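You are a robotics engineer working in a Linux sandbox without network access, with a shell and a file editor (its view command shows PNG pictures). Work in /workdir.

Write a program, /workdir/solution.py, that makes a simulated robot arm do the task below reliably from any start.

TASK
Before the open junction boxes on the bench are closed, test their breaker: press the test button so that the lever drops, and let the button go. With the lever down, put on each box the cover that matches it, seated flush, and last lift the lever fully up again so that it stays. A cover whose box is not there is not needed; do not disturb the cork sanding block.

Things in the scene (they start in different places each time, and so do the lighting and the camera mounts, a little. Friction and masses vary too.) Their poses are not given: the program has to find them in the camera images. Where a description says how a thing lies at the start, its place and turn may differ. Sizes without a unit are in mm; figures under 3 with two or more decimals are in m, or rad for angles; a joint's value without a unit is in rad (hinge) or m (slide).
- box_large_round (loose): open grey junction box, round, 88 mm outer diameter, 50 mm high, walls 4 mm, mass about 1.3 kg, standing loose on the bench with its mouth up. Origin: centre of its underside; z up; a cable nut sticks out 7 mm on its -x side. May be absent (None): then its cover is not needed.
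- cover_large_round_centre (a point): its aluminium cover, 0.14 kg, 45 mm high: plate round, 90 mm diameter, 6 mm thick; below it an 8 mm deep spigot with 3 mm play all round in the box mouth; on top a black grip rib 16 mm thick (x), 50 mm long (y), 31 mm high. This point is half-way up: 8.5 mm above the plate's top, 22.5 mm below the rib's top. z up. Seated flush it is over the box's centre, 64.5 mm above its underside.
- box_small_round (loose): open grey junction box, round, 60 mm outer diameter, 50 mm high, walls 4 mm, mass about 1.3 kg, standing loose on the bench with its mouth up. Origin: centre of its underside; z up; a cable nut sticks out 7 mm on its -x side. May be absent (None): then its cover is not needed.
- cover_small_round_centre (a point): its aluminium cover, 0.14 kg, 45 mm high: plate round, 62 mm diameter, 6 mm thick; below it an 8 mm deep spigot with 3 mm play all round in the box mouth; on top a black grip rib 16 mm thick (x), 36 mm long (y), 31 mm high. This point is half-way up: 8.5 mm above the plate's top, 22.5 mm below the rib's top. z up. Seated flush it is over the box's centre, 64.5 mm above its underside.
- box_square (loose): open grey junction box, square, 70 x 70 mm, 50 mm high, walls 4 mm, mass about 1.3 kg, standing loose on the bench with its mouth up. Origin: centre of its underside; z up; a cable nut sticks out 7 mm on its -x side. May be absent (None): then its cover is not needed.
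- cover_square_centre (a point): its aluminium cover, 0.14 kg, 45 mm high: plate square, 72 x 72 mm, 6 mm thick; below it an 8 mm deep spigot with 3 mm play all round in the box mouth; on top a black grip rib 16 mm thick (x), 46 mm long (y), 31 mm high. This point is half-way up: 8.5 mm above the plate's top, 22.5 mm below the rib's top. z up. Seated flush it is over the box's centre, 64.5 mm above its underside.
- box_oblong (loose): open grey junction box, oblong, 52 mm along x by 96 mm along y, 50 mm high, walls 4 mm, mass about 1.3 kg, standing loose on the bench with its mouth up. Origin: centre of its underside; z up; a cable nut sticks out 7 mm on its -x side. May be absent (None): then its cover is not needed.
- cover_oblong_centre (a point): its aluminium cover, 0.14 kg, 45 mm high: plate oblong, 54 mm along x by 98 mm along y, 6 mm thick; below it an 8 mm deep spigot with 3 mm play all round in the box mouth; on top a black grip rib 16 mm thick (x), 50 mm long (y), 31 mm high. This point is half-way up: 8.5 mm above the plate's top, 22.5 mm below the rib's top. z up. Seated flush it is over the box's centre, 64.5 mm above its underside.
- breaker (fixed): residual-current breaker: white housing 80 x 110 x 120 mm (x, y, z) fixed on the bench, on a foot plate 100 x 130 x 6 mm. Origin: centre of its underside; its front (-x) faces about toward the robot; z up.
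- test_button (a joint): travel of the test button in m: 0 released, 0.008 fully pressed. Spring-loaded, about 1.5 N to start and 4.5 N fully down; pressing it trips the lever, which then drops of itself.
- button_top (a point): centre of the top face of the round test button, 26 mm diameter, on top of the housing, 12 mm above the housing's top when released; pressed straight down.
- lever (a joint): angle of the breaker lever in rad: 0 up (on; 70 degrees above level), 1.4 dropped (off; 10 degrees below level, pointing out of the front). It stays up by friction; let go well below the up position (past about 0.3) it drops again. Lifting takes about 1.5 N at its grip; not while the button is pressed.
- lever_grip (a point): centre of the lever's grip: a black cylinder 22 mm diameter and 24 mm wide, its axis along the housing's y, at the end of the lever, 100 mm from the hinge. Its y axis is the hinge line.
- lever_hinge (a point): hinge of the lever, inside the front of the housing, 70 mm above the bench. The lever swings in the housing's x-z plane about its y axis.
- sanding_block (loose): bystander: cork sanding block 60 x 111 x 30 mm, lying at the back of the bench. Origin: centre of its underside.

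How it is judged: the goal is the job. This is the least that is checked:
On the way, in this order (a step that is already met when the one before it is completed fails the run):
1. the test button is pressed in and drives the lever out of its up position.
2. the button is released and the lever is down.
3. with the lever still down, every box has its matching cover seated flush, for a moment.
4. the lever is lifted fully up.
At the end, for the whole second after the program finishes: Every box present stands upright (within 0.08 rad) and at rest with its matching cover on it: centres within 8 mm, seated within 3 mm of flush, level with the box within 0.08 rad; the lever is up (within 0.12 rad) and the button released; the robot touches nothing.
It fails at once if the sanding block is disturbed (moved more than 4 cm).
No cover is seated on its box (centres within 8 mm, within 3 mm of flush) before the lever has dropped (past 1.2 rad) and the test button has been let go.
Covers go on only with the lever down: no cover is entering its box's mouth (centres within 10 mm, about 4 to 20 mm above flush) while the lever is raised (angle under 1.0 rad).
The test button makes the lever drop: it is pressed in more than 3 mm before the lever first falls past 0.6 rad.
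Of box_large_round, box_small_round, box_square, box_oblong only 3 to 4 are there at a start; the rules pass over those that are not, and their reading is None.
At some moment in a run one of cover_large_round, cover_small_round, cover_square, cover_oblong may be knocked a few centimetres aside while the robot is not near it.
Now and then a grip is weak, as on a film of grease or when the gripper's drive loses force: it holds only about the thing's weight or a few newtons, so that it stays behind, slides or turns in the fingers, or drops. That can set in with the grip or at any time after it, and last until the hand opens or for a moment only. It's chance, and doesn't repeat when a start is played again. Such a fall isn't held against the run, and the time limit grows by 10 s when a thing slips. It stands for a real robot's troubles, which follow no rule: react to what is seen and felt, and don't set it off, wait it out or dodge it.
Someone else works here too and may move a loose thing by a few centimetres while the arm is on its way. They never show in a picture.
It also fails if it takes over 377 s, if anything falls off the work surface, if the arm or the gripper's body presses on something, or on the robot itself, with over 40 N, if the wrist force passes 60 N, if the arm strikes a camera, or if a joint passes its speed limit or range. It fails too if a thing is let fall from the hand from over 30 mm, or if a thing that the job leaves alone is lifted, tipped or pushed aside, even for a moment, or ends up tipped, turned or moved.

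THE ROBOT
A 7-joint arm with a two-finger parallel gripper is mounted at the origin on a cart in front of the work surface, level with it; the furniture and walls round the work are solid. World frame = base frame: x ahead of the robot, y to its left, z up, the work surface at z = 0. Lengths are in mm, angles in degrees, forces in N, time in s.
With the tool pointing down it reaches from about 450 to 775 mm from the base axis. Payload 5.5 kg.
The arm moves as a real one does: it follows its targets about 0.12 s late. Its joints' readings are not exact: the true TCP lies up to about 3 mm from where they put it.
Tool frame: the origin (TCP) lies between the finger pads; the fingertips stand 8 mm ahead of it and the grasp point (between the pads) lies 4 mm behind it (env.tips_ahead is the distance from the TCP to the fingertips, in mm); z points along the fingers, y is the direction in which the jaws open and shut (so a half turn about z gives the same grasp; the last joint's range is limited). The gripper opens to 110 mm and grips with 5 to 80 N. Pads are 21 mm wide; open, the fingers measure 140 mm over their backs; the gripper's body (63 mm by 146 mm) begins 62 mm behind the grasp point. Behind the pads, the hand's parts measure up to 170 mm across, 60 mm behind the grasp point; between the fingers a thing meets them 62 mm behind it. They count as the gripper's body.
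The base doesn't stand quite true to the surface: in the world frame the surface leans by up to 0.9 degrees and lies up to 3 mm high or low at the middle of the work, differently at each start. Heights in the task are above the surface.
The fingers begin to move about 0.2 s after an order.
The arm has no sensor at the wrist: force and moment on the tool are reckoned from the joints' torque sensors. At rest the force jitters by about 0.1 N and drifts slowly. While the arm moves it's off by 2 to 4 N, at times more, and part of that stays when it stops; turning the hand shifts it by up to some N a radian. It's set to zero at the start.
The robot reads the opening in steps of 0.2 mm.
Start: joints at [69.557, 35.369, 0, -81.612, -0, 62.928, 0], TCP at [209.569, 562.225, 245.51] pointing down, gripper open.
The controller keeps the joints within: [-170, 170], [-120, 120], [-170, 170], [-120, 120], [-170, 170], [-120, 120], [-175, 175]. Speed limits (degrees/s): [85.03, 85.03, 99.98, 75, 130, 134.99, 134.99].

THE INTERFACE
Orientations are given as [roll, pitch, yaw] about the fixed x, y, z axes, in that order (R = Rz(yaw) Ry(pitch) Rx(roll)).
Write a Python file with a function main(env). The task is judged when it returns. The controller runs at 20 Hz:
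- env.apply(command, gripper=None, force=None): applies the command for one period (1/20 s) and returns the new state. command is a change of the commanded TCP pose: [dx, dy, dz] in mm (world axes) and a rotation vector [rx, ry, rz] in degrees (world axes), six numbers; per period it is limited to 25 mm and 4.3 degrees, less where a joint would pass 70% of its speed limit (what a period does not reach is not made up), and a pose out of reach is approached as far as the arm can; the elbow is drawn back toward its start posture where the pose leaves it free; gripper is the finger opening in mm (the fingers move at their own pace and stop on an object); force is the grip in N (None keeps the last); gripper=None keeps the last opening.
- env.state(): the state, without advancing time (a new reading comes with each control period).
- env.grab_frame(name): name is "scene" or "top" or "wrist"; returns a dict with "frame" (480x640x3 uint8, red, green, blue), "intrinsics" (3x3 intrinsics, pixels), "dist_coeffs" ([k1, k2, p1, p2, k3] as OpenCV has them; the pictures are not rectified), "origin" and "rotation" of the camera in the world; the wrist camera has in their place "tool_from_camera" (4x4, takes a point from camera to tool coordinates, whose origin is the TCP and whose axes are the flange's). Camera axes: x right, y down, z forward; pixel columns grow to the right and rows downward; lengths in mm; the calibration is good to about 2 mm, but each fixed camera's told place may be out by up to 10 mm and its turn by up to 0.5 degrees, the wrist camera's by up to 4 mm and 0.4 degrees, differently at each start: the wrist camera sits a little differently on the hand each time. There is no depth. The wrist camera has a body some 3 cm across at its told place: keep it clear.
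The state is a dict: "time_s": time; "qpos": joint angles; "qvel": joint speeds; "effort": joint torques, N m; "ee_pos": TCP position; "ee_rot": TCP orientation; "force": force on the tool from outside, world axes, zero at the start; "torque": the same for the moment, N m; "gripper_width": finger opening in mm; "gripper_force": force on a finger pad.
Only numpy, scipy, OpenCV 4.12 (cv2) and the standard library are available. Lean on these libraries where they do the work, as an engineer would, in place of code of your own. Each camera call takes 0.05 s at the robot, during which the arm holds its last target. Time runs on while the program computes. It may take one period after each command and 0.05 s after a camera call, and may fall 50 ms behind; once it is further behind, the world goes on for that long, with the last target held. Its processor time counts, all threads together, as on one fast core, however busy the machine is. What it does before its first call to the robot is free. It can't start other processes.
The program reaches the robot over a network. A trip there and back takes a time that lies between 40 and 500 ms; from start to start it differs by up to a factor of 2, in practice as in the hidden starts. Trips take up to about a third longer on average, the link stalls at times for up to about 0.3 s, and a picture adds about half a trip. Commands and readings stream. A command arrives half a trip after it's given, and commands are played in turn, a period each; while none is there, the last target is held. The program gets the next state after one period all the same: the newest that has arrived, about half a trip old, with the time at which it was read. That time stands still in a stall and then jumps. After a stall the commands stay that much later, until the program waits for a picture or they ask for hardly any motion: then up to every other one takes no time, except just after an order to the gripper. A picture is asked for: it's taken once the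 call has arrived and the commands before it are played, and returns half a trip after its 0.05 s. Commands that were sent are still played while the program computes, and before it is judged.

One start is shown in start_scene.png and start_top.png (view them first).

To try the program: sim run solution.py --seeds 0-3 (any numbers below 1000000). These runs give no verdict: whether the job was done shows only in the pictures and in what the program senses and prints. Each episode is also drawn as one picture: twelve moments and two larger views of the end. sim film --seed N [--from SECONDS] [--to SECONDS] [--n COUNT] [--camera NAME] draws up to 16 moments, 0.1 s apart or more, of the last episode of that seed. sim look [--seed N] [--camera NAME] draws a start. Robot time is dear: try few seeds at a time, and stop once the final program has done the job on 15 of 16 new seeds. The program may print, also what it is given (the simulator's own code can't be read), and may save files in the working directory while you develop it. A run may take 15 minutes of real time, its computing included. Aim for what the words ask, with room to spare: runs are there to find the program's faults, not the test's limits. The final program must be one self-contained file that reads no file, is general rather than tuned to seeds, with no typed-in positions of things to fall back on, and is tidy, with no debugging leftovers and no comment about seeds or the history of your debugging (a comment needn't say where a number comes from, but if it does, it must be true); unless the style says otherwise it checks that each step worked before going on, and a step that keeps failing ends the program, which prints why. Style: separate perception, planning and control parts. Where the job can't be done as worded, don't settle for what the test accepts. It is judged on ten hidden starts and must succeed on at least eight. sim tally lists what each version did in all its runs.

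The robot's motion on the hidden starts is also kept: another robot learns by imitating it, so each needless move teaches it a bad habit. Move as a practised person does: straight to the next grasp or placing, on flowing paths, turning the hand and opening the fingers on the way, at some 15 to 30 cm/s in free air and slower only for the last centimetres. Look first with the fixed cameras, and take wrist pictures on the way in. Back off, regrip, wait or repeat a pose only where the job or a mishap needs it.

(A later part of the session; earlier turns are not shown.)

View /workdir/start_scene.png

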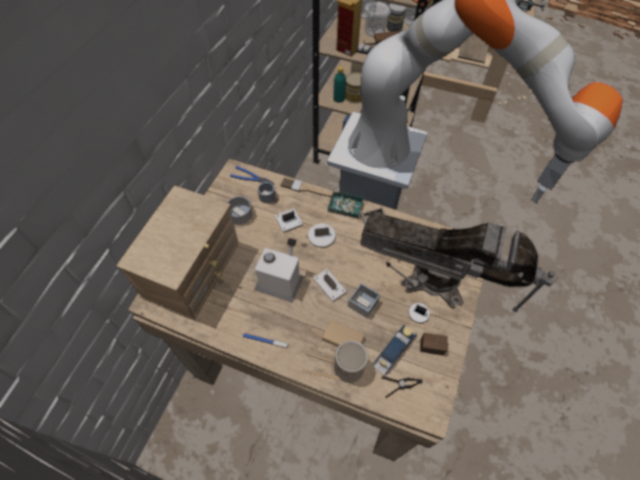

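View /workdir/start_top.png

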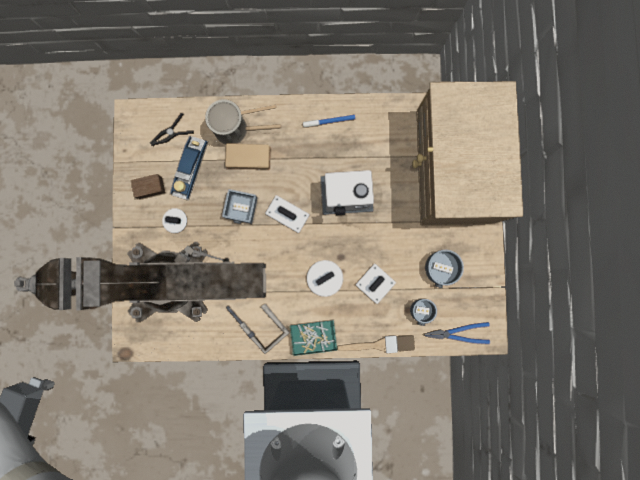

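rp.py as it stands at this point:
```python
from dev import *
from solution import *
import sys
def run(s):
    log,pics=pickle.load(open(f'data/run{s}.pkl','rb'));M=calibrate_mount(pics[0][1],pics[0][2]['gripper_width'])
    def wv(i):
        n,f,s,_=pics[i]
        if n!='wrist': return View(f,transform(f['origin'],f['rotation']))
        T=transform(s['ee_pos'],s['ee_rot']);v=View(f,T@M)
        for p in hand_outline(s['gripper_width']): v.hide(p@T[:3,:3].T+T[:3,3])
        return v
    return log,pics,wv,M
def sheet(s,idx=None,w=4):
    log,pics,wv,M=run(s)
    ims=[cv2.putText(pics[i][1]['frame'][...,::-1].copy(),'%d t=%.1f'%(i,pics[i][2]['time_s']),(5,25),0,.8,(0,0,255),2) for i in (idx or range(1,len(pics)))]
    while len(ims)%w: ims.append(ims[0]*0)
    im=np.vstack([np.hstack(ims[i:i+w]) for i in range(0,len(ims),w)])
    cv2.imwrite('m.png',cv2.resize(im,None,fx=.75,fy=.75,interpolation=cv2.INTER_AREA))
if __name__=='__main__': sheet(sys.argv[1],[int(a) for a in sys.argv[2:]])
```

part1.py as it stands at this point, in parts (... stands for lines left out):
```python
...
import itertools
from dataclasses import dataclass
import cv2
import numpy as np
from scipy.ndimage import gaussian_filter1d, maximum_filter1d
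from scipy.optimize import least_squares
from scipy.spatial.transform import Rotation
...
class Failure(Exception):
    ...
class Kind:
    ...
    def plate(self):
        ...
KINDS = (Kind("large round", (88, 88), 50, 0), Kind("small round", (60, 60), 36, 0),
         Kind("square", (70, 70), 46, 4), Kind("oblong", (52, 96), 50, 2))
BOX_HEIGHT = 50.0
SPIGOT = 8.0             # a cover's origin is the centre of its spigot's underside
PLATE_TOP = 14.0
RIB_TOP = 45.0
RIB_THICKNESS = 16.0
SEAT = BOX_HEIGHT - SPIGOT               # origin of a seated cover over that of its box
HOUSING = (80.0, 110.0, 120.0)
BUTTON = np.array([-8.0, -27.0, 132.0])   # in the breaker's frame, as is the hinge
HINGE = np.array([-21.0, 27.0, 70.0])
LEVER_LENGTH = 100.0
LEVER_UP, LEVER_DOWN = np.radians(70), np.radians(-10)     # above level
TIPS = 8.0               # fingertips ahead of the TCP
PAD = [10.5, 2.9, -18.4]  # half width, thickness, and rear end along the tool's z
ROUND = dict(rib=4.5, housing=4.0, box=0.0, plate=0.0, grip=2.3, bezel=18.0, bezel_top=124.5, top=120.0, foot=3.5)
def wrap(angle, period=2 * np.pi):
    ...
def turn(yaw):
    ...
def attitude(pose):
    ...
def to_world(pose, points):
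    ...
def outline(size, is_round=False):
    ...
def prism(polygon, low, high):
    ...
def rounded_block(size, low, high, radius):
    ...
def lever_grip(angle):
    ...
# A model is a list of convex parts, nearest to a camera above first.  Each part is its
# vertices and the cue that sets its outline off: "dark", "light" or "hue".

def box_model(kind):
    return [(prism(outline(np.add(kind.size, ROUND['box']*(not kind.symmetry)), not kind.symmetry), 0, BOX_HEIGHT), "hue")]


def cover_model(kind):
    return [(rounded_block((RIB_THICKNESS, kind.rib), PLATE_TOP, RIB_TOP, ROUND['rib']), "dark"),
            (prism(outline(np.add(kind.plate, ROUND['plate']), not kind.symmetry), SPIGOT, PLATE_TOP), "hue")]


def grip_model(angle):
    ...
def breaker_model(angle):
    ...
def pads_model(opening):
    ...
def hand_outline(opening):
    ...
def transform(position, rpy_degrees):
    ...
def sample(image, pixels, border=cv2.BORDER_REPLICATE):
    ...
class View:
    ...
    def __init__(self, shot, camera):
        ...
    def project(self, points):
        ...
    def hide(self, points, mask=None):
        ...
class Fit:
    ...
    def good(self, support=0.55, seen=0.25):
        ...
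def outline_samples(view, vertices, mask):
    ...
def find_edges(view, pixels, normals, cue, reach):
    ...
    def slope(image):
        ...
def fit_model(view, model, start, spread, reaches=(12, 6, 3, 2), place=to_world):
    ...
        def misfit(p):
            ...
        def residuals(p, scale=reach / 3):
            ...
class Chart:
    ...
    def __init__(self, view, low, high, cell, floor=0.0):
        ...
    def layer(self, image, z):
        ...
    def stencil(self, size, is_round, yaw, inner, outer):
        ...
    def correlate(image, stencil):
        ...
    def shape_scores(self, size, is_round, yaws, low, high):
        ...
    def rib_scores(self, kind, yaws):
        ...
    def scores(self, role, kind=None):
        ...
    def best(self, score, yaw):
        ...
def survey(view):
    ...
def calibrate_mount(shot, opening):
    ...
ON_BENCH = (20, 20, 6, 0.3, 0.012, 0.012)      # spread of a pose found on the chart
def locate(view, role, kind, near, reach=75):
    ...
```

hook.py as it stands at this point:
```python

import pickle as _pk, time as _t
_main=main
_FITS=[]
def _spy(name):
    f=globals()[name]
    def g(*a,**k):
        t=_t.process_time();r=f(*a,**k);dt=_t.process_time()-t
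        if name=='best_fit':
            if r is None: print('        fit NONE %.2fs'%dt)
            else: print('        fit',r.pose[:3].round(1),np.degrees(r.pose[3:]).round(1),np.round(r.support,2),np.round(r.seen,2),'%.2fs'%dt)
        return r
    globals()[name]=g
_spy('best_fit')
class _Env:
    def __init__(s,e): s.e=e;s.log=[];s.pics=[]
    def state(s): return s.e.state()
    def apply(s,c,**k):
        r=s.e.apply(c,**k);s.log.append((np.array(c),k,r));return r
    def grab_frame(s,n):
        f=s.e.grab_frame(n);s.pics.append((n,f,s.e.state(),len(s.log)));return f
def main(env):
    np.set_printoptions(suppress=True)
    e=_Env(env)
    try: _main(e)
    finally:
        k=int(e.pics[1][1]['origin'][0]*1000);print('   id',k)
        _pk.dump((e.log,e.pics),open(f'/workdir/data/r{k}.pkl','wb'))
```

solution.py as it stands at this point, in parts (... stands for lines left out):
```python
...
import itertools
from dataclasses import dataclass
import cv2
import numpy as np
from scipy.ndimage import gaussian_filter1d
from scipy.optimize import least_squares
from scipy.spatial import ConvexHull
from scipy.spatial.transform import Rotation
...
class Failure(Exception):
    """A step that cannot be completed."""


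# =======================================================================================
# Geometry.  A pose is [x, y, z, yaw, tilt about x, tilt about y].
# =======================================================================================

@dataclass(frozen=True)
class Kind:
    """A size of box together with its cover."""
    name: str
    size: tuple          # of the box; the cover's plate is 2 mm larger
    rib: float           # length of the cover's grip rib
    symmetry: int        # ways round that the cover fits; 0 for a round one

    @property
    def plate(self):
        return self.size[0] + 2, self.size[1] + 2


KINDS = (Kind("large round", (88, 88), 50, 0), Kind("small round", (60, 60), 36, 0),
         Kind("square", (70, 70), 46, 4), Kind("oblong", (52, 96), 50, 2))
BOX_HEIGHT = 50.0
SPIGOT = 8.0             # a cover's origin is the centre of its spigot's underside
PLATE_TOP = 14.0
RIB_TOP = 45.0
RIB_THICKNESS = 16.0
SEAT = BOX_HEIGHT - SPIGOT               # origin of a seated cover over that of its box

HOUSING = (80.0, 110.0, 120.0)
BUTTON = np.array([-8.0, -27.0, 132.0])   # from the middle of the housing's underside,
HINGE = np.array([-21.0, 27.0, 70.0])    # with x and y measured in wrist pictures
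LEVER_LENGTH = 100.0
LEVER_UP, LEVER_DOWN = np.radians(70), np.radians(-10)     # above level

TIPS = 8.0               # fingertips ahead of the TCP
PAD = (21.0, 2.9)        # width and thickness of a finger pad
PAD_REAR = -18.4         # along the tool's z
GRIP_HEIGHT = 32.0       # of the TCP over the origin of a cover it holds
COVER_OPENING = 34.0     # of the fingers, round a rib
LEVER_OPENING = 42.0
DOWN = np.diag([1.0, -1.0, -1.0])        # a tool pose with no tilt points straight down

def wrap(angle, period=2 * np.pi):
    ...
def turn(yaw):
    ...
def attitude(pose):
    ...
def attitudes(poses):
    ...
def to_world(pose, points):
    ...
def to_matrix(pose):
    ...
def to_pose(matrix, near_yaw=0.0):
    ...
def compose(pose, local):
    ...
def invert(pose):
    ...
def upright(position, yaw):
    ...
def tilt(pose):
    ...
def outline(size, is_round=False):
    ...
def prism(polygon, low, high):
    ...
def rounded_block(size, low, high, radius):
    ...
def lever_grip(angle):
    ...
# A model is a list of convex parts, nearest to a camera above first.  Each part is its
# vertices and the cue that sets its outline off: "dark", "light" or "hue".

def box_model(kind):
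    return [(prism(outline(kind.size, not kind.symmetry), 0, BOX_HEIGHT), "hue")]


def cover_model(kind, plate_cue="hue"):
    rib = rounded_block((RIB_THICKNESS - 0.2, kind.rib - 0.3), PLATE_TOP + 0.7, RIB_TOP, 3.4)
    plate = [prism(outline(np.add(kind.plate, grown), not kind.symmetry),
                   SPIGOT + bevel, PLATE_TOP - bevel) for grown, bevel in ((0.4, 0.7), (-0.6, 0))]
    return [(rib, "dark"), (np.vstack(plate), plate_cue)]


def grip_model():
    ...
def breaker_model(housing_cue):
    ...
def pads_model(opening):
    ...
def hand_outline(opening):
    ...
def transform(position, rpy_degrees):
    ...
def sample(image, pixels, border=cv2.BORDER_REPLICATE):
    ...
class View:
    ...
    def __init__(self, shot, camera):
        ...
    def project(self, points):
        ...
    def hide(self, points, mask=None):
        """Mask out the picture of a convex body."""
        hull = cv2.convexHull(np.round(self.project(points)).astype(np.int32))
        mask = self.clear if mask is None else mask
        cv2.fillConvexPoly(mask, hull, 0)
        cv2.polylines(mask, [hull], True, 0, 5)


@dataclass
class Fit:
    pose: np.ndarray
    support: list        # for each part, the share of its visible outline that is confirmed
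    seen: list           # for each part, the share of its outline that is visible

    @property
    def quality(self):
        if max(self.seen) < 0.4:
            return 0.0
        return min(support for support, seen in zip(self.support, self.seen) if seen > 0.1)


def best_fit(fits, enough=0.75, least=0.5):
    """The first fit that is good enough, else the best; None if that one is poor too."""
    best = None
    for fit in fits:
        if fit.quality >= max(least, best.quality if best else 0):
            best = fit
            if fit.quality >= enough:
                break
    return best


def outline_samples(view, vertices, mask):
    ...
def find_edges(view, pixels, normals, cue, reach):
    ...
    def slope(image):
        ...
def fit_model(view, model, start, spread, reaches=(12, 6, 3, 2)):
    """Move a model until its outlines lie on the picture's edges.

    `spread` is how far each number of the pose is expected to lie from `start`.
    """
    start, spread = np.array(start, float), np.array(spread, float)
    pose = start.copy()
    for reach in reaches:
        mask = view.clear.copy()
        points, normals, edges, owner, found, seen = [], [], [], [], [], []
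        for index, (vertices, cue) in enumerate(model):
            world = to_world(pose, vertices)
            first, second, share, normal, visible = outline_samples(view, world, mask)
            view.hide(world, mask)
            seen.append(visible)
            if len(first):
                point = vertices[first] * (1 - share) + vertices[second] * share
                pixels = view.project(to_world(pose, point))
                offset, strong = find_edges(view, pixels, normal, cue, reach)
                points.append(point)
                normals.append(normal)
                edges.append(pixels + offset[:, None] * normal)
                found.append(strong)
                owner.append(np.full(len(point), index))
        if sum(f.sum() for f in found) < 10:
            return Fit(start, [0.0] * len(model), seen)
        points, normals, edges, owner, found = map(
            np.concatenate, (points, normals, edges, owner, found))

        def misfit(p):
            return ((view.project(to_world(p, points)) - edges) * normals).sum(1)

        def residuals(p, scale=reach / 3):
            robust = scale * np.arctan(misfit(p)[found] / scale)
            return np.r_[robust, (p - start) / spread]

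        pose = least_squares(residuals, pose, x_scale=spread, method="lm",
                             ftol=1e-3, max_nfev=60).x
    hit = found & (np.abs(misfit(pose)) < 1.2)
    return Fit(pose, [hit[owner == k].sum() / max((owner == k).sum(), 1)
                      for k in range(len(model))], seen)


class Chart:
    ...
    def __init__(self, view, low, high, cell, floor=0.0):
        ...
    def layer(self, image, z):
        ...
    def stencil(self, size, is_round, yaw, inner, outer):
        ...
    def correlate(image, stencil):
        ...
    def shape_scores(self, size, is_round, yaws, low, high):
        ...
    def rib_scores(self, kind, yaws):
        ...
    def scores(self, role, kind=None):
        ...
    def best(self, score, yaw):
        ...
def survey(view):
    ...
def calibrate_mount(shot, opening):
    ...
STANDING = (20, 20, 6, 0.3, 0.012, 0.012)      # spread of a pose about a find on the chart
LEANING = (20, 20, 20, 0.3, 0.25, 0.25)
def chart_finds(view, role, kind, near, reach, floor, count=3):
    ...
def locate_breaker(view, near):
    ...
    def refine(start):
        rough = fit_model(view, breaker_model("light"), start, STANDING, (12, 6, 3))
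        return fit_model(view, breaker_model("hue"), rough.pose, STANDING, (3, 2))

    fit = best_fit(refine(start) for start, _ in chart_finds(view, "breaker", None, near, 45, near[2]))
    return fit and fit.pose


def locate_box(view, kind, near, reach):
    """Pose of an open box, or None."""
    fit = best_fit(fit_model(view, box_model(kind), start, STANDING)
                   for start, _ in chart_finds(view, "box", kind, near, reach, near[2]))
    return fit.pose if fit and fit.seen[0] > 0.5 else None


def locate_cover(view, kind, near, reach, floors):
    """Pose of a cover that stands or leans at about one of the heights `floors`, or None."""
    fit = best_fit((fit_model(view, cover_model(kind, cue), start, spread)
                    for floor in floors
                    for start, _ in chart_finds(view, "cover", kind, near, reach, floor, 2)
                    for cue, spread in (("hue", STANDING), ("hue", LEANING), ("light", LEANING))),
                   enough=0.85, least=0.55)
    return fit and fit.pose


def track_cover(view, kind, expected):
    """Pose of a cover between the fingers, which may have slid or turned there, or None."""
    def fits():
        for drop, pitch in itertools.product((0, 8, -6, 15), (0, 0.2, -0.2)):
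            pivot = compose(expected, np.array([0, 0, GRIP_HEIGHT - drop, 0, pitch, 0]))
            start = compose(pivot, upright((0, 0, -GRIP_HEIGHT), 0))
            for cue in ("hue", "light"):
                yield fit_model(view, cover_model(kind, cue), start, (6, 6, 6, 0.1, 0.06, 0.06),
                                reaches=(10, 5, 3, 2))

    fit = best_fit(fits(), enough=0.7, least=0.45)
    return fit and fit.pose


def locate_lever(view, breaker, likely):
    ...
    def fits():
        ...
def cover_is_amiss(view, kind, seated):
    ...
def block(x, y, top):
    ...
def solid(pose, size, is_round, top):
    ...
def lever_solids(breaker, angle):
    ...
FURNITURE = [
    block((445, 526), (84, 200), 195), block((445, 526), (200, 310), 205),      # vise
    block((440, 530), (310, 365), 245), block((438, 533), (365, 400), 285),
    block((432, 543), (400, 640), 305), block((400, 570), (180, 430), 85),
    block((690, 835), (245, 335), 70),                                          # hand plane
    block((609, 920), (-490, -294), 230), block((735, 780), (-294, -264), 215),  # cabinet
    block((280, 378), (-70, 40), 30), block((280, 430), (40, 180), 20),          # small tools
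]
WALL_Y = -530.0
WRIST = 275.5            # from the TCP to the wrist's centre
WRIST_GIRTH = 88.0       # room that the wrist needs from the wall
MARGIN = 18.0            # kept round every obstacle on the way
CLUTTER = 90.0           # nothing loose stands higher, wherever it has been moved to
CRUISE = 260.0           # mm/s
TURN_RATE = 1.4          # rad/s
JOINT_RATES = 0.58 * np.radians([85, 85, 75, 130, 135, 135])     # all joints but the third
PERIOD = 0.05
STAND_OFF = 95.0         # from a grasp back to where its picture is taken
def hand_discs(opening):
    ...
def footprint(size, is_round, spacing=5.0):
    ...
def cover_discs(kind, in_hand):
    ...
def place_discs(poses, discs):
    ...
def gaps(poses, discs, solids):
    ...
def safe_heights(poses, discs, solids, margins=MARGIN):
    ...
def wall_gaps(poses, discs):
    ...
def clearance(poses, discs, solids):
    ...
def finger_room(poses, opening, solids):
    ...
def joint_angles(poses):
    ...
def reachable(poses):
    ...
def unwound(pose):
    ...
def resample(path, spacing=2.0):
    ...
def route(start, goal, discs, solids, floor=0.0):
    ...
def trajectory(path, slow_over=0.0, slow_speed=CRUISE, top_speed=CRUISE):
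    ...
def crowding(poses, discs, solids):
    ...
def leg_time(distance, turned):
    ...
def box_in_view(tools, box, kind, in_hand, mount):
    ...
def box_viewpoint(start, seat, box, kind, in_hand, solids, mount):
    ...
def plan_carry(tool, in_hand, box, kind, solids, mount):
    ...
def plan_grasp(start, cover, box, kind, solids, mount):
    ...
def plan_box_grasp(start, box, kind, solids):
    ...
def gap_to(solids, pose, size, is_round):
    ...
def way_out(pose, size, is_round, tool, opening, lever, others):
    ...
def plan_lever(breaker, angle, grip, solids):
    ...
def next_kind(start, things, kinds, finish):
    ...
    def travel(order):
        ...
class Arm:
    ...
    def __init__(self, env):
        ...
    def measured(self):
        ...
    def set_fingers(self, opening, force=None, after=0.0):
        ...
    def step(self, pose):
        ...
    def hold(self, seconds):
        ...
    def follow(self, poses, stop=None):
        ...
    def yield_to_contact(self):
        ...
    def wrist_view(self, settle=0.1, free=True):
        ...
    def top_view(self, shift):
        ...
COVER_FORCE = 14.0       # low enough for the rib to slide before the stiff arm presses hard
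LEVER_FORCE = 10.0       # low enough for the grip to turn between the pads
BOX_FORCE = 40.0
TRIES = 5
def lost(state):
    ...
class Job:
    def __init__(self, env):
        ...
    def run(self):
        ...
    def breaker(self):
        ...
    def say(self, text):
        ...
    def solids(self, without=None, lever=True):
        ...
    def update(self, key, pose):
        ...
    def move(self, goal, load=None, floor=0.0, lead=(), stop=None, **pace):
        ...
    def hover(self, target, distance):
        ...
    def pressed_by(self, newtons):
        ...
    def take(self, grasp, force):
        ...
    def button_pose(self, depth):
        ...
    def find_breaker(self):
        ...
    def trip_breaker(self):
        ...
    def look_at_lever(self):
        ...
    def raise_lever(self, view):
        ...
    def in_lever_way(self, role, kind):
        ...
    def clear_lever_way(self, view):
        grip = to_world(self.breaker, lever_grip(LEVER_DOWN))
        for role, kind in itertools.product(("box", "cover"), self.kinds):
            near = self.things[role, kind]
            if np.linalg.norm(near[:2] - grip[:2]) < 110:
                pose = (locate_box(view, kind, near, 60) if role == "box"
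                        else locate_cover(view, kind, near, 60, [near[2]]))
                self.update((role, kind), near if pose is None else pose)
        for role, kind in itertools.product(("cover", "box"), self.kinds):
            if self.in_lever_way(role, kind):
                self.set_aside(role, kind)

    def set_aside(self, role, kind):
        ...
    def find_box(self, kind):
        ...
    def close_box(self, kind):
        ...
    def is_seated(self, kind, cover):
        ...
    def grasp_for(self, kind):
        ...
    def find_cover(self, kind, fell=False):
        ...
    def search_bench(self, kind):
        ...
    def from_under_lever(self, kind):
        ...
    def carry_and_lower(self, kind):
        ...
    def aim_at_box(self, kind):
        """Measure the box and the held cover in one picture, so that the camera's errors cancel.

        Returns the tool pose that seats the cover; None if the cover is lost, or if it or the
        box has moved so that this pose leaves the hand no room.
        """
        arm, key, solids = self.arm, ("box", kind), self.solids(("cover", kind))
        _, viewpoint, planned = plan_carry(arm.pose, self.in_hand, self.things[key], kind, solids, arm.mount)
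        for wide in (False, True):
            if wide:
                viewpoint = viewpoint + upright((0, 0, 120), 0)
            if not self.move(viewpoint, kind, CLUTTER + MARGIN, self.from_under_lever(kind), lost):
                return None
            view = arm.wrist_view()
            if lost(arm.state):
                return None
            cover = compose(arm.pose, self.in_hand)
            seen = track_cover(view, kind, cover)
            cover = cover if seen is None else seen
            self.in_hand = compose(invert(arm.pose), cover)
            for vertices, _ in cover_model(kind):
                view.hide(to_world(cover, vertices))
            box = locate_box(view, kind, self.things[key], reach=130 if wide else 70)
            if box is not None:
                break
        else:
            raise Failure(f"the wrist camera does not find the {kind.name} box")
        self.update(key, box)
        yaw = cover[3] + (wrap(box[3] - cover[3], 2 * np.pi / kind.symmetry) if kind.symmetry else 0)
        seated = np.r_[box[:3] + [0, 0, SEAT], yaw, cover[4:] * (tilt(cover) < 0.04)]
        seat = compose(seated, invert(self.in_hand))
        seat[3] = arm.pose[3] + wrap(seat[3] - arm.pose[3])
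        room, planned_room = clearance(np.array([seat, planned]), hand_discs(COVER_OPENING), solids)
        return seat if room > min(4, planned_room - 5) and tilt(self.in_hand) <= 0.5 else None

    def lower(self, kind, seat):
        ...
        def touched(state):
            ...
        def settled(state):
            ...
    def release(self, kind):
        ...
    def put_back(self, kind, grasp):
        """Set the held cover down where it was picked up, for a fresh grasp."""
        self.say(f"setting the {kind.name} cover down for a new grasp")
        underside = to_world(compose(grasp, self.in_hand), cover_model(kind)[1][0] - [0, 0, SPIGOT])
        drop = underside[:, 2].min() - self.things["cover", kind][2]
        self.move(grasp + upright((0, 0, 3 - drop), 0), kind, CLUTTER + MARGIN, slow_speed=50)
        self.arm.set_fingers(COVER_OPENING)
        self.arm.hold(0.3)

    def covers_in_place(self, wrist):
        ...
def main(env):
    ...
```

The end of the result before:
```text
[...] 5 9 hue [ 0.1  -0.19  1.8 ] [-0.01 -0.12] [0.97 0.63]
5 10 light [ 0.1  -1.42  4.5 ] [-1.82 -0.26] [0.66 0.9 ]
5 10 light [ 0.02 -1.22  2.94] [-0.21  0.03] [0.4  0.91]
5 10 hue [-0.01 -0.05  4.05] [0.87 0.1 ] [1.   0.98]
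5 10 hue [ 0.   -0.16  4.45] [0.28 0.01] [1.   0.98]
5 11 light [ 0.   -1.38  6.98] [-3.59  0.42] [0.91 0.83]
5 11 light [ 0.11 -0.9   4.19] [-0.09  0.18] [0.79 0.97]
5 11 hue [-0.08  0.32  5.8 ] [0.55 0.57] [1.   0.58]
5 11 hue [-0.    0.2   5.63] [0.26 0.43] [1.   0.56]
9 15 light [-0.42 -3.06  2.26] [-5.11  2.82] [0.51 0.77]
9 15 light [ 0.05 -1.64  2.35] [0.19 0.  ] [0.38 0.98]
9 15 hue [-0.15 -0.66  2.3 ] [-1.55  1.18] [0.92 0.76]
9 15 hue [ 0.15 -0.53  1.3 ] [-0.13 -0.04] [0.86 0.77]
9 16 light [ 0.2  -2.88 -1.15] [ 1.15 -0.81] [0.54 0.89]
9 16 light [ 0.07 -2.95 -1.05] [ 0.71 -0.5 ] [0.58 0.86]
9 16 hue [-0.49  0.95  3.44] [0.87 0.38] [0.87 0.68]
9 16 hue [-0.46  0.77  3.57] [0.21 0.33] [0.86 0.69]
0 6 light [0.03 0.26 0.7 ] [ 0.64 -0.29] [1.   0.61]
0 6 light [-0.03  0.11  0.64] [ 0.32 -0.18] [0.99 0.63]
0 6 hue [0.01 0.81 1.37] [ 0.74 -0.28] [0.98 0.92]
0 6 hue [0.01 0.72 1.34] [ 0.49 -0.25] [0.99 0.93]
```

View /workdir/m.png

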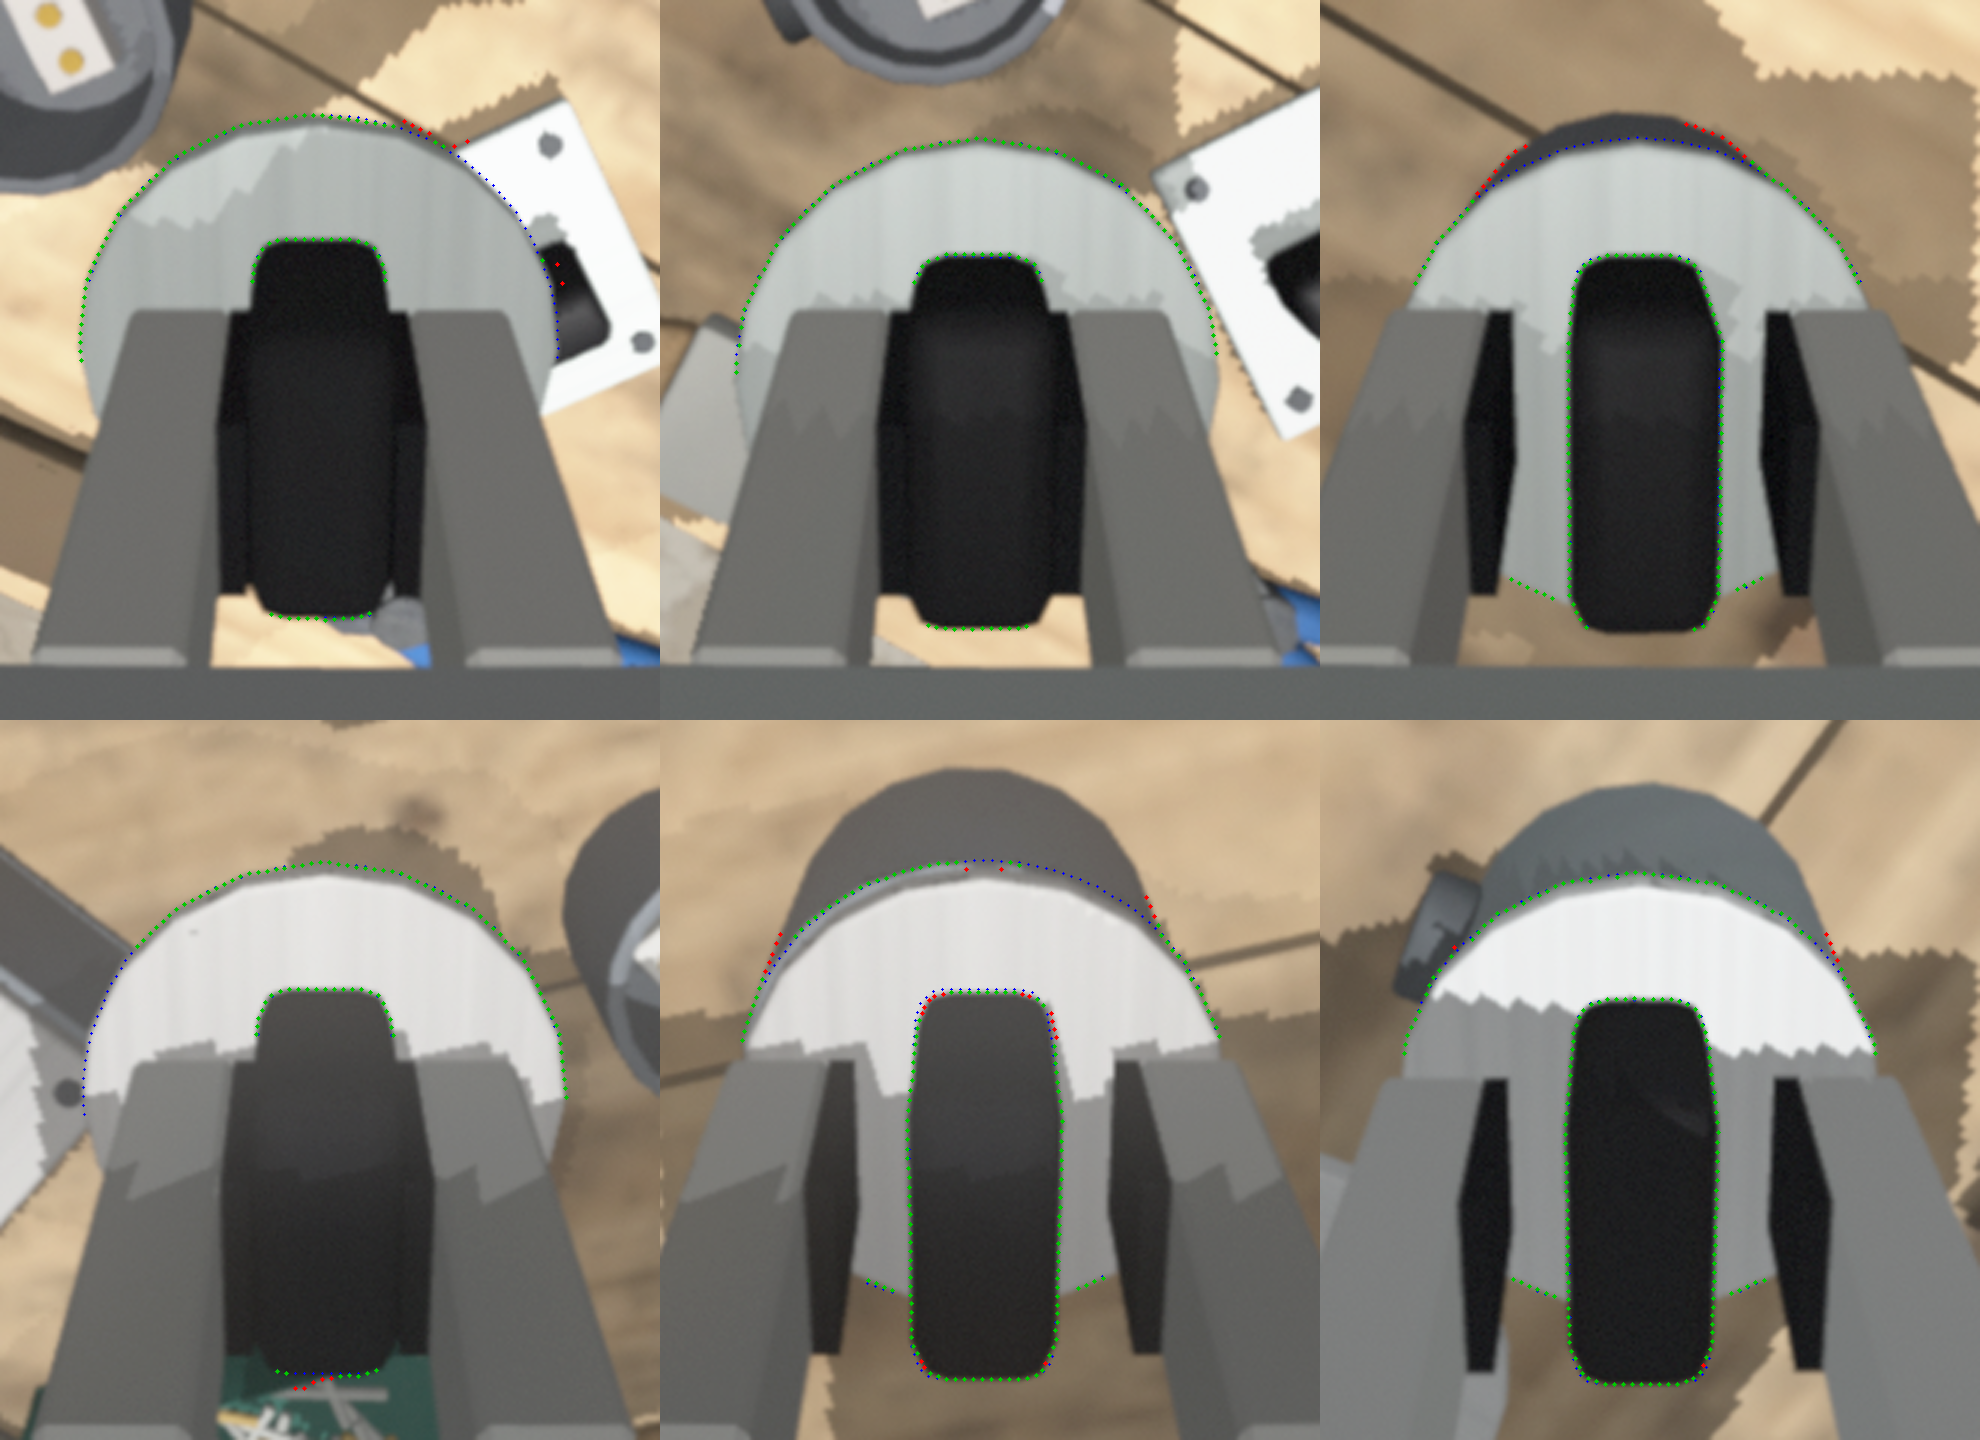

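```bash
cd /workdir; cp solution.py v2.py; cat > replay.py <<'E'
import pickle,importlib,sys,numpy as np,io,contextlib
class Env:
    def __init__(s,seed): s.log,s.pics=pickle.load(open(f'data/run{seed}.pkl','rb'));s.k=-1;s.n=0;s.cur=s.pics[0][2]
    def state(s): return s.cur
    def apply(s,c,**k):
        end=s.pics[s.k+1][3] if s.k+1<len(s.pics) else len(s.log)
        s.cur=s.log[min(s.n,end-1)][2];s.n+=1;return s.cur
    def grab_frame(s,n):
        s.k+=1;p=s.pics[s.k];assert p[0]==n;s.cur=p[2];s.n=p[3];return p[1]
def calls(mod,seed,names):
    m=importlib.reload(importlib.import_module(mod));e=Env(seed);out=[]
    for n in names:
        def g(*a,f=getattr(m,n),n=n,**k):
            r=f(*a,**k);out.append((n,e.k,[x.copy() if isinstance(x,np.ndarray) else x for x in a[1:]],k,r));return r
        setattr(m,n,g)
    try:
        with contextlib.redirect_stdout(io.StringIO()): m.main(e)
    except (AssertionError,IndexError): print('diverged')
    return [(n,i,[getattr(x,'name',x) for x in a],k,r) for n,i,a,k,r in out]
if __name__=='__main__':
    for s in sys.argv[2:]: pickle.dump(calls(sys.argv[1],s,('track_cover','locate_cover','locate_box')),open(f'data/calls{s}.pkl','wb'))
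E
python3 replay.py v2 14 9 4 5
python3 - <<'E'
s=open('solution.py').read()
def rep(a,b):
    global s
    assert a in s,a
    s=s.replace(a,b)
rep('def cover_model(kind, plate_cue="hue"):','def cover_model(kind):')
rep('''    return [(rib, "dark"), (np.vstack(plate), plate_cue)]''','''    face = prism(outline(np.add(kind.plate, FACE), not kind.symmetry), PLATE_TOP, PLATE_TOP)
    return [(rib, "dark"), (face, "light"), (np.vstack(plate), "hue")]''')
rep("TIPS = 8.0","FACE=0.0\nTIPS = 8.0")
rep("            view.hide(world, mask)\n","            if np.ptp(vertices[:, 2]) > 0:\n                view.hide(world, mask)\n")
rep('''or "hue".\n''','''or "hue".  A flat part is a\n# face of the next one, and hides nothing.\n''')
a=s.index("@dataclass\nclass Fit");b=s.index("def best_fit")
s=s[:a]+'''@dataclass
class Fit:
    pose: np.ndarray
    quality: float       # share of the visible outline that lies on edges
    seen: float          # share of the first part's outline that is visible


'''+s[b:]
rep("return Fit(start, [0.0] * len(model), seen)","return Fit(start, 0.0, seen[0])")
rep('''    return Fit(pose, [hit[owner == k].sum() / max((owner == k).sum(), 1)
                      for k in range(len(model))], seen)''','''    dark, pale = [], []  # a dark part shows against anything, a pale one not by every cue
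    for index, (_, cue) in enumerate(model):
        if seen[index] > 0.1:
            (dark if cue == "dark" else pale).append(hit[owner == index].mean())
    return Fit(pose, min(dark + [max(pale, default=1.0)]) if max(seen) > 0.4 else 0.0, seen[0])''')
rep("fit.seen[0] > 0.5","fit.seen > 0.5")
rep("cover_model(kind, cue), start, spread)","cover_model(kind), start, spread)")
rep('''for cue, spread in (("hue", STANDING), ("hue", LEANING), ("light", LEANING))),''','''for spread in (STANDING, LEANING)),''')
rep('''            for cue in ("hue", "light"):
                yield fit_model(view, cover_model(kind, cue), start, (6, 6, 6, 0.1, 0.06, 0.06),
                                reaches=(10, 5, 3, 2))
''','''            yield fit_model(view, cover_model(kind), start, (6, 6, 6, 0.1, 0.05, 0.05), (10, 5, 3, 2))
''')
rep("cover_model(kind)[1][0]","cover_model(kind)[2][0]")
rep("Fit(pose, min(dark","Fit(pose, min(dark")
open('solution.py','w').write(s)
s=open('hook.py').read().replace("np.round(r.support,2),np.round(r.seen,2)","'q %.2f seen %.2f'%(r.quality,r.seen)");open('hook.py','w').write(s)
E
cat > t9.py <<'E'
from rp import *
import solution as S,time
K={k.name:k for k in KINDS};Q=[]
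ob=S.best_fit
def bf(*a,**k):
    r=ob(*a,**k);Q.append(r.quality if r else 0);return r
S.best_fit=bf
def ev(seeds,show=True):
  T=[];E=[]
  for s in seeds:
    log,pics,wv,M=run(s);box=None
    for n,i,a,k,r in pickle.load(open(f'data/calls{s}.pkl','rb')):
        if n=='locate_box': box=r;continue
        t=time.process_time();p=getattr(S,n)(wv(i),K[a[0]],*a[1:],**k);t=time.process_time()-t
        w=pics[i][2]['gripper_width'];what='far ' if n=='locate_cover' else 'held' if w<20 else 'seat'
        if p is None: print(s,i,n,'NONE');continue
        d=(p[:3]-(box[:3]+[0,0,42] if what=='seat' else a[1][:3]))@turn(p[3])
        if show: print(s,i,what,'%-12s'%a[0],d,np.degrees(p[4:]),'q %.2f t %.2f'%(Q[-1],t))
        T.append(np.degrees(tilt(p)))
        if what=='seat':E.append(d[2])
  print('tilt',np.mean(T),np.max(T),'q',np.mean(Q[-len(T):]),'seat z',np.mean(E),np.std(E))
if __name__=='__main__':
  for f in(-1.2,-.6,0,.6): S.FACE=f;print(f);ev((14,9,4,5),0)
  S.FACE=-.3;ev((14,9,4,5))
E
python3 t9.py
```

```text
-1.2
tilt 1.268638365903991 6.5184211978205715 q 0.8723623446611828 seat z 1.7998619678248247 0.8296815681329197
-0.6
tilt 1.120465786777863 6.637867111856673 q 0.885702171316465 seat z 1.2713133902882146 0.8252038231047123
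0
tilt 1.290886721713057 5.252767133488166 q 0.8944856546468821 seat z 1.0996044968411338 1.025046148786905
0.6
tilt 1.2533705630502665 5.004483940063319 q 0.8653689674796401 seat z 1.2077545639091494 0.975911030979588
14 6 far  square       [-2.2   3.12 -1.25] [-0.47 -0.1 ] q 0.99 t 0.06
14 7 held square       [ 0.08 -0.86  0.48] [-2.35 -0.13] q 0.77 t 0.02
14 8 seat square       [0.33 1.1  0.83] [-1.68 -0.68] q 0.76 t 0.02
14 9 far  oblong       [-2.87  0.12 -2.69] [-0.84 -0.25] q 0.88 t 0.06
14 10 held oblong       [-0.24 -0.38  0.63] [-1.37  0.21] q 0.71 t 0.02
14 11 seat oblong       [0.19 0.85 1.07] [-2.36 -0.46] q 0.78 t 0.02
14 12 far  large round  [-0.14  1.26 -3.  ] [-0.34 -0.61] q 1.00 t 0.04
14 13 held large round  [ 0.12 -0.02  0.97] [ 0.19 -0.15] q 0.82 t 0.02
14 14 seat large round  [0.18 0.6  0.56] [-2.12 -0.38] q 0.66 t 0.23
9 4 far  square       [ 0.46 -0.53  2.51] [-0.33  0.3 ] q 0.97 t 0.06
9 5 held square       [-0.1  -0.56  1.11] [-2.76  0.32] q 0.84 t 0.02
9 6 seat square       [0.03 0.71 0.74] [-0.93  0.01] q 0.81 t 0.02
9 7 far  oblong       [-0.7   2.94  0.03] [-0.29  0.13] q 0.99 t 0.06
9 8 far  oblong       [ 0.27  1.87 -0.29] [-0.41  0.18] q 1.00 t 0.08
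9 9 held oblong       [ 0.2  -0.81  0.4 ] [-0.94 -0.31] q 0.60 t 0.26
9 10 seat oblong       [ 0.01 -1.66  3.65] [-5.35 -0.7 ] q 0.59 t 0.29
9 11 far  large round  [-24.37   4.98  -2.74] [-0.17  0.23] q 0.99 t 0.05
9 12 held large round  [-0.18  0.3   0.49] [0.34 0.13] q 0.92 t 0.02
9 13 seat large round  [-0.01 -0.23  0.85] [0.03 0.41] q 0.80 t 0.02
9 14 far  small round  [ 4.09  5.25 -4.51] [0.08 0.14] q 0.95 t 0.04
9 15 held small round  [0.25 0.76 3.31] [ 3.29 -0.99] q 0.91 t 0.02
9 16 seat small round  [-0.29 -0.87  3.17] [-0.65  0.37] q 0.95 t 0.02
9 17 far  small round  [ 0.07 -3.67 -4.36] [-0.05  0.47] q 0.99 t 0.04
4 4 far  small round  [-0.1   0.23  0.98] [-0.66 -0.38] q 1.00 t 0.04
4 5 held small round  [-0.23 -0.77  0.29] [-2.71  0.25] q 0.96 t 0.02
4 6 seat small round  [-0.26  1.07  1.12] [-0.61  0.33] q 0.88 t 0.02
4 7 far  oblong       [-1.37  4.39 -1.09] [-0.41  0.16] q 0.99 t 0.06
4 8 held oblong       [-0.17 -0.63  1.23] [-2.09  0.09] q 0.84 t 0.02
4 9 seat oblong       [-0.06  0.27  0.52] [-1.39  0.27] q 0.90 t 0.02
4 10 far  square       [-0.96  2.05  0.81] [0.29 0.28] q 1.00 t 0.06
4 11 held square       [0.05 0.86 0.89] [2.95 0.04] q 0.91 t 0.02
4 12 seat square       [-0.01 -0.68  0.16] [0.97 0.12] q 0.84 t 0.02
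5 4 far  oblong       [-2.75 -3.94  0.3 ] [-0.31  0.46] q 0.99 t 0.06
5 5 far  oblong       [-0.7   0.87  0.14] [-0.38  0.28] q 0.99 t 0.08
5 6 held oblong       [ 0.17 -2.07  3.16] [-5.66 -0.22] q 0.95 t 0.02
5 7 seat oblong       [-0.32  1.97  0.67] [-1.42 -0.27] q 0.72 t 0.02
5 8 far  small round  [ 1.11 -5.7  -4.48] [-0.2   0.29] q 1.00 t 0.04
5 9 held small round  [ 0.24 -0.48  2.93] [-2.25 -0.7 ] q 0.86 t 0.02
5 10 held small round  [-0.15 -1.93 -1.91] [0.53 0.19] q 0.98 t 0.02
5 11 seat small round  [-0.26  0.52  0.7 ] [0.5  0.56] q 1.00 t 0.02
5 12 far  large round  [-4.89 -2.35  4.24] [0.42 0.73] q 0.99 t 0.04
5 13 held large round  [ 0.03 -0.63  0.46] [-0.22 -0.08] q 0.98 t 0.02
5 14 seat large round  [-0.28  0.29  2.32] [-0.44  0.99] q 0.79 t 0.02
tilt 1.310539795927599 5.664547698146026 q 0.8894849963534068 seat z 1.2586998338087696 1.0399629886959691
```

```bash
cd /workdir; python3 - <<'E'
s=open('solution.py').read()
def rep(a,b):
    global s
    assert a in s,a
    s=s.replace(a,b)
rep("            return np.r_[robust, (p - start) / spread]","            return np.r_[robust * weights[owner[found]], (p - start) / spread]")
rep("    pose = start.copy()\n","    pose = start.copy()\n    weights = np.array([1.0 if np.ptp(vertices[:, 2]) > 0 else FW for vertices, _ in model])\n")
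rep("FACE=0.0","FACE=-0.5;FW=.2;TS=.05")
rep("(6, 6, 6, 0.1, 0.05, 0.05)","(6, 6, 6, 0.1, TS, TS)")
open('solution.py','w').write(s)
E
python3 - <<'E'
from t9 import *
for w in(0,.15,.3):
  for ts in (.02,.05): S.FW=w;S.TS=ts;print(w,ts,end=' ');ev((14,9,4,5),0)
S.FW=.15;S.TS=.02;ev((14,9,4,5))
E
```

```text
0 0.02 tilt 1.427783130402215 10.529897042788487 q 0.8500104706674428 seat z 1.7073792195805195 1.9449408185805754
0 0.05 tilt 0.8316683802185311 4.67328220231574 q 0.8455446589966796 seat z 1.1338346262041914 1.046444951296224
0.15 0.02 tilt 1.433015210087306 10.512250056478 q 0.8513591419071284 seat z 1.7037926470085425 1.935123901432785
0.15 0.05 tilt 0.8283552158617515 4.7230344997831235 q 0.8472242769520375 seat z 1.1342417890851773 1.0399126366372249
0.3 0.02 tilt 1.6354472206275277 10.52724919070803 q 0.855208987580135 seat z 1.916689421964565 1.9054327507124036
0.3 0.05 9 6 track_cover NONE
tilt 0.7729637090328121 2.7157437163000955 q 0.8320438810050454 seat z 1.2080217594786753 1.0585554765565683
14 6 far  square       [-2.23  3.04 -1.14] [-0.46 -0.07] q 0.99 t 0.06
14 7 held square       [ 0.04 -0.66  0.29] [-1.57 -0.11] q 0.77 t 0.02
14 8 seat square       [-0.43 12.17  1.6 ] [10.23  0.29] q 0.50 t 0.24
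14 9 far  oblong       [-2.77  0.15 -2.28] [-1.19 -0.57] q 0.84 t 0.24
14 10 held oblong       [-0.22 -0.31  0.42] [-0.91  0.23] q 0.70 t 0.02
14 11 seat oblong       [0.14 6.32 0.57] [-1.87 -0.4 ] q 0.55 t 0.25
14 12 far  large round  [-0.16  1.08 -3.23] [-0.21 -0.59] q 1.00 t 0.05
14 13 held large round  [ 0.09 -0.27  0.76] [ 0.11 -0.21] q 0.83 t 0.02
14 14 seat large round  [0.1  0.48 1.49] [ 0.39 -0.29] q 0.56 t 0.30
9 4 far  square       [ 0.42 -0.65  2.59] [-0.07  0.35] q 0.91 t 0.06
9 5 held square       [-0.22 -0.02  0.64] [-0.32  0.25] q 0.95 t 0.02
9 6 seat square       [-0.22 -2.39  3.31] [-9.47  0.33] q 0.70 t 0.06
9 7 far  oblong       [-0.74  3.44  0.77] [-0.05  0.23] q 0.99 t 0.06
9 8 far  oblong       [0.18 2.41 0.68] [0.2  0.29] q 0.98 t 0.08
9 9 held oblong       [ 0.17 -1.46  0.03] [-0.26 -0.08] q 0.87 t 0.02
9 10 seat oblong       [0.04 0.17 1.24] [-0.08 -0.62] q 0.76 t 0.02
9 11 far  large round  [-24.37   4.97  -2.56] [-0.28  0.24] q 0.99 t 0.04
9 12 held large round  [-0.2   0.24  0.52] [-0.3   0.07] q 0.93 t 0.02
9 13 seat large round  [-0.05 -0.25  1.02] [-0.33  0.45] q 0.73 t 0.02
9 14 far  small round  [ 4.08  5.32 -4.41] [0.08 0.17] q 0.92 t 0.04
9 15 held small round  [-0.08  0.49  1.88] [ 0.59 -0.08] q 0.77 t 0.02
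9 16 seat small round  [-0.04  1.6   7.69] [10.5   0.41] q 0.81 t 0.04
9 17 far  small round  [ 0.33 -4.96 -2.4 ] [-0.14  0.23] q 0.98 t 0.04
4 4 far  small round  [-0.08  0.07  0.82] [-0.37 -0.32] q 1.00 t 0.04
4 5 held small round  [-0.15 -0.26 -0.01] [-0.56 -0.02] q 0.92 t 0.02
4 6 seat small round  [-0.15  0.81  0.8 ] [0.03 0.19] q 0.81 t 0.02
4 7 far  oblong       [-1.4   4.4  -0.68] [-0.36  0.18] q 0.99 t 0.06
4 8 held oblong       [-0.18 -0.34  0.02] [-0.05  0.19] q 0.85 t 0.02
4 9 seat oblong       [-0.16  6.76  0.64] [-1.59  0.39] q 0.56 t 0.24
4 10 far  square       [-0.98  2.09  1.13] [0.19 0.3 ] q 1.00 t 0.06
4 11 held square       [0.02 0.33 0.6 ] [0.55 0.05] q 1.00 t 0.02
4 12 seat square       [ 0.02 -0.27 -0.06] [0.42 0.09] q 0.58 t 0.23
5 4 far  oblong       [-2.79 -3.99  0.46] [-0.1   0.49] q 0.99 t 0.06
5 5 far  oblong       [-0.76  0.95  0.6 ] [-0.14  0.3 ] q 1.00 t 0.08
5 6 held oblong       [ 0.26 -0.97  0.51] [-0.38 -0.26] q 0.93 t 0.02
5 7 seat oblong       [-0.37  0.53  0.36] [-0.17 -0.21] q 0.56 t 0.25
5 8 far  small round  [ 1.09 -5.75 -4.63] [-0.07  0.31] q 1.00 t 0.04
5 9 held small round  [ 0.   -1.32  7.11] [-9.25 -0.05] q 0.73 t 0.05
5 10 held small round  [-0.13 -1.98 -1.76] [0.36 0.11] q 0.94 t 0.02
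5 11 seat small round  [-0.21  0.52  0.93] [0.27 0.47] q 1.00 t 0.02
5 12 far  large round  [-4.91 -2.43  4.17] [0.34 0.77] q 0.99 t 0.04
5 13 held large round  [-0.03 -0.5   0.42] [0.5 0.1] q 0.99 t 0.02
5 14 seat large round  [-0.33  0.35  2.56] [-0.18  1.07] q 0.77 t 0.02
tilt 1.433015210087306 10.512250056478 q 0.8513591419071284 seat z 1.7037926470085425 1.935123901432785
```

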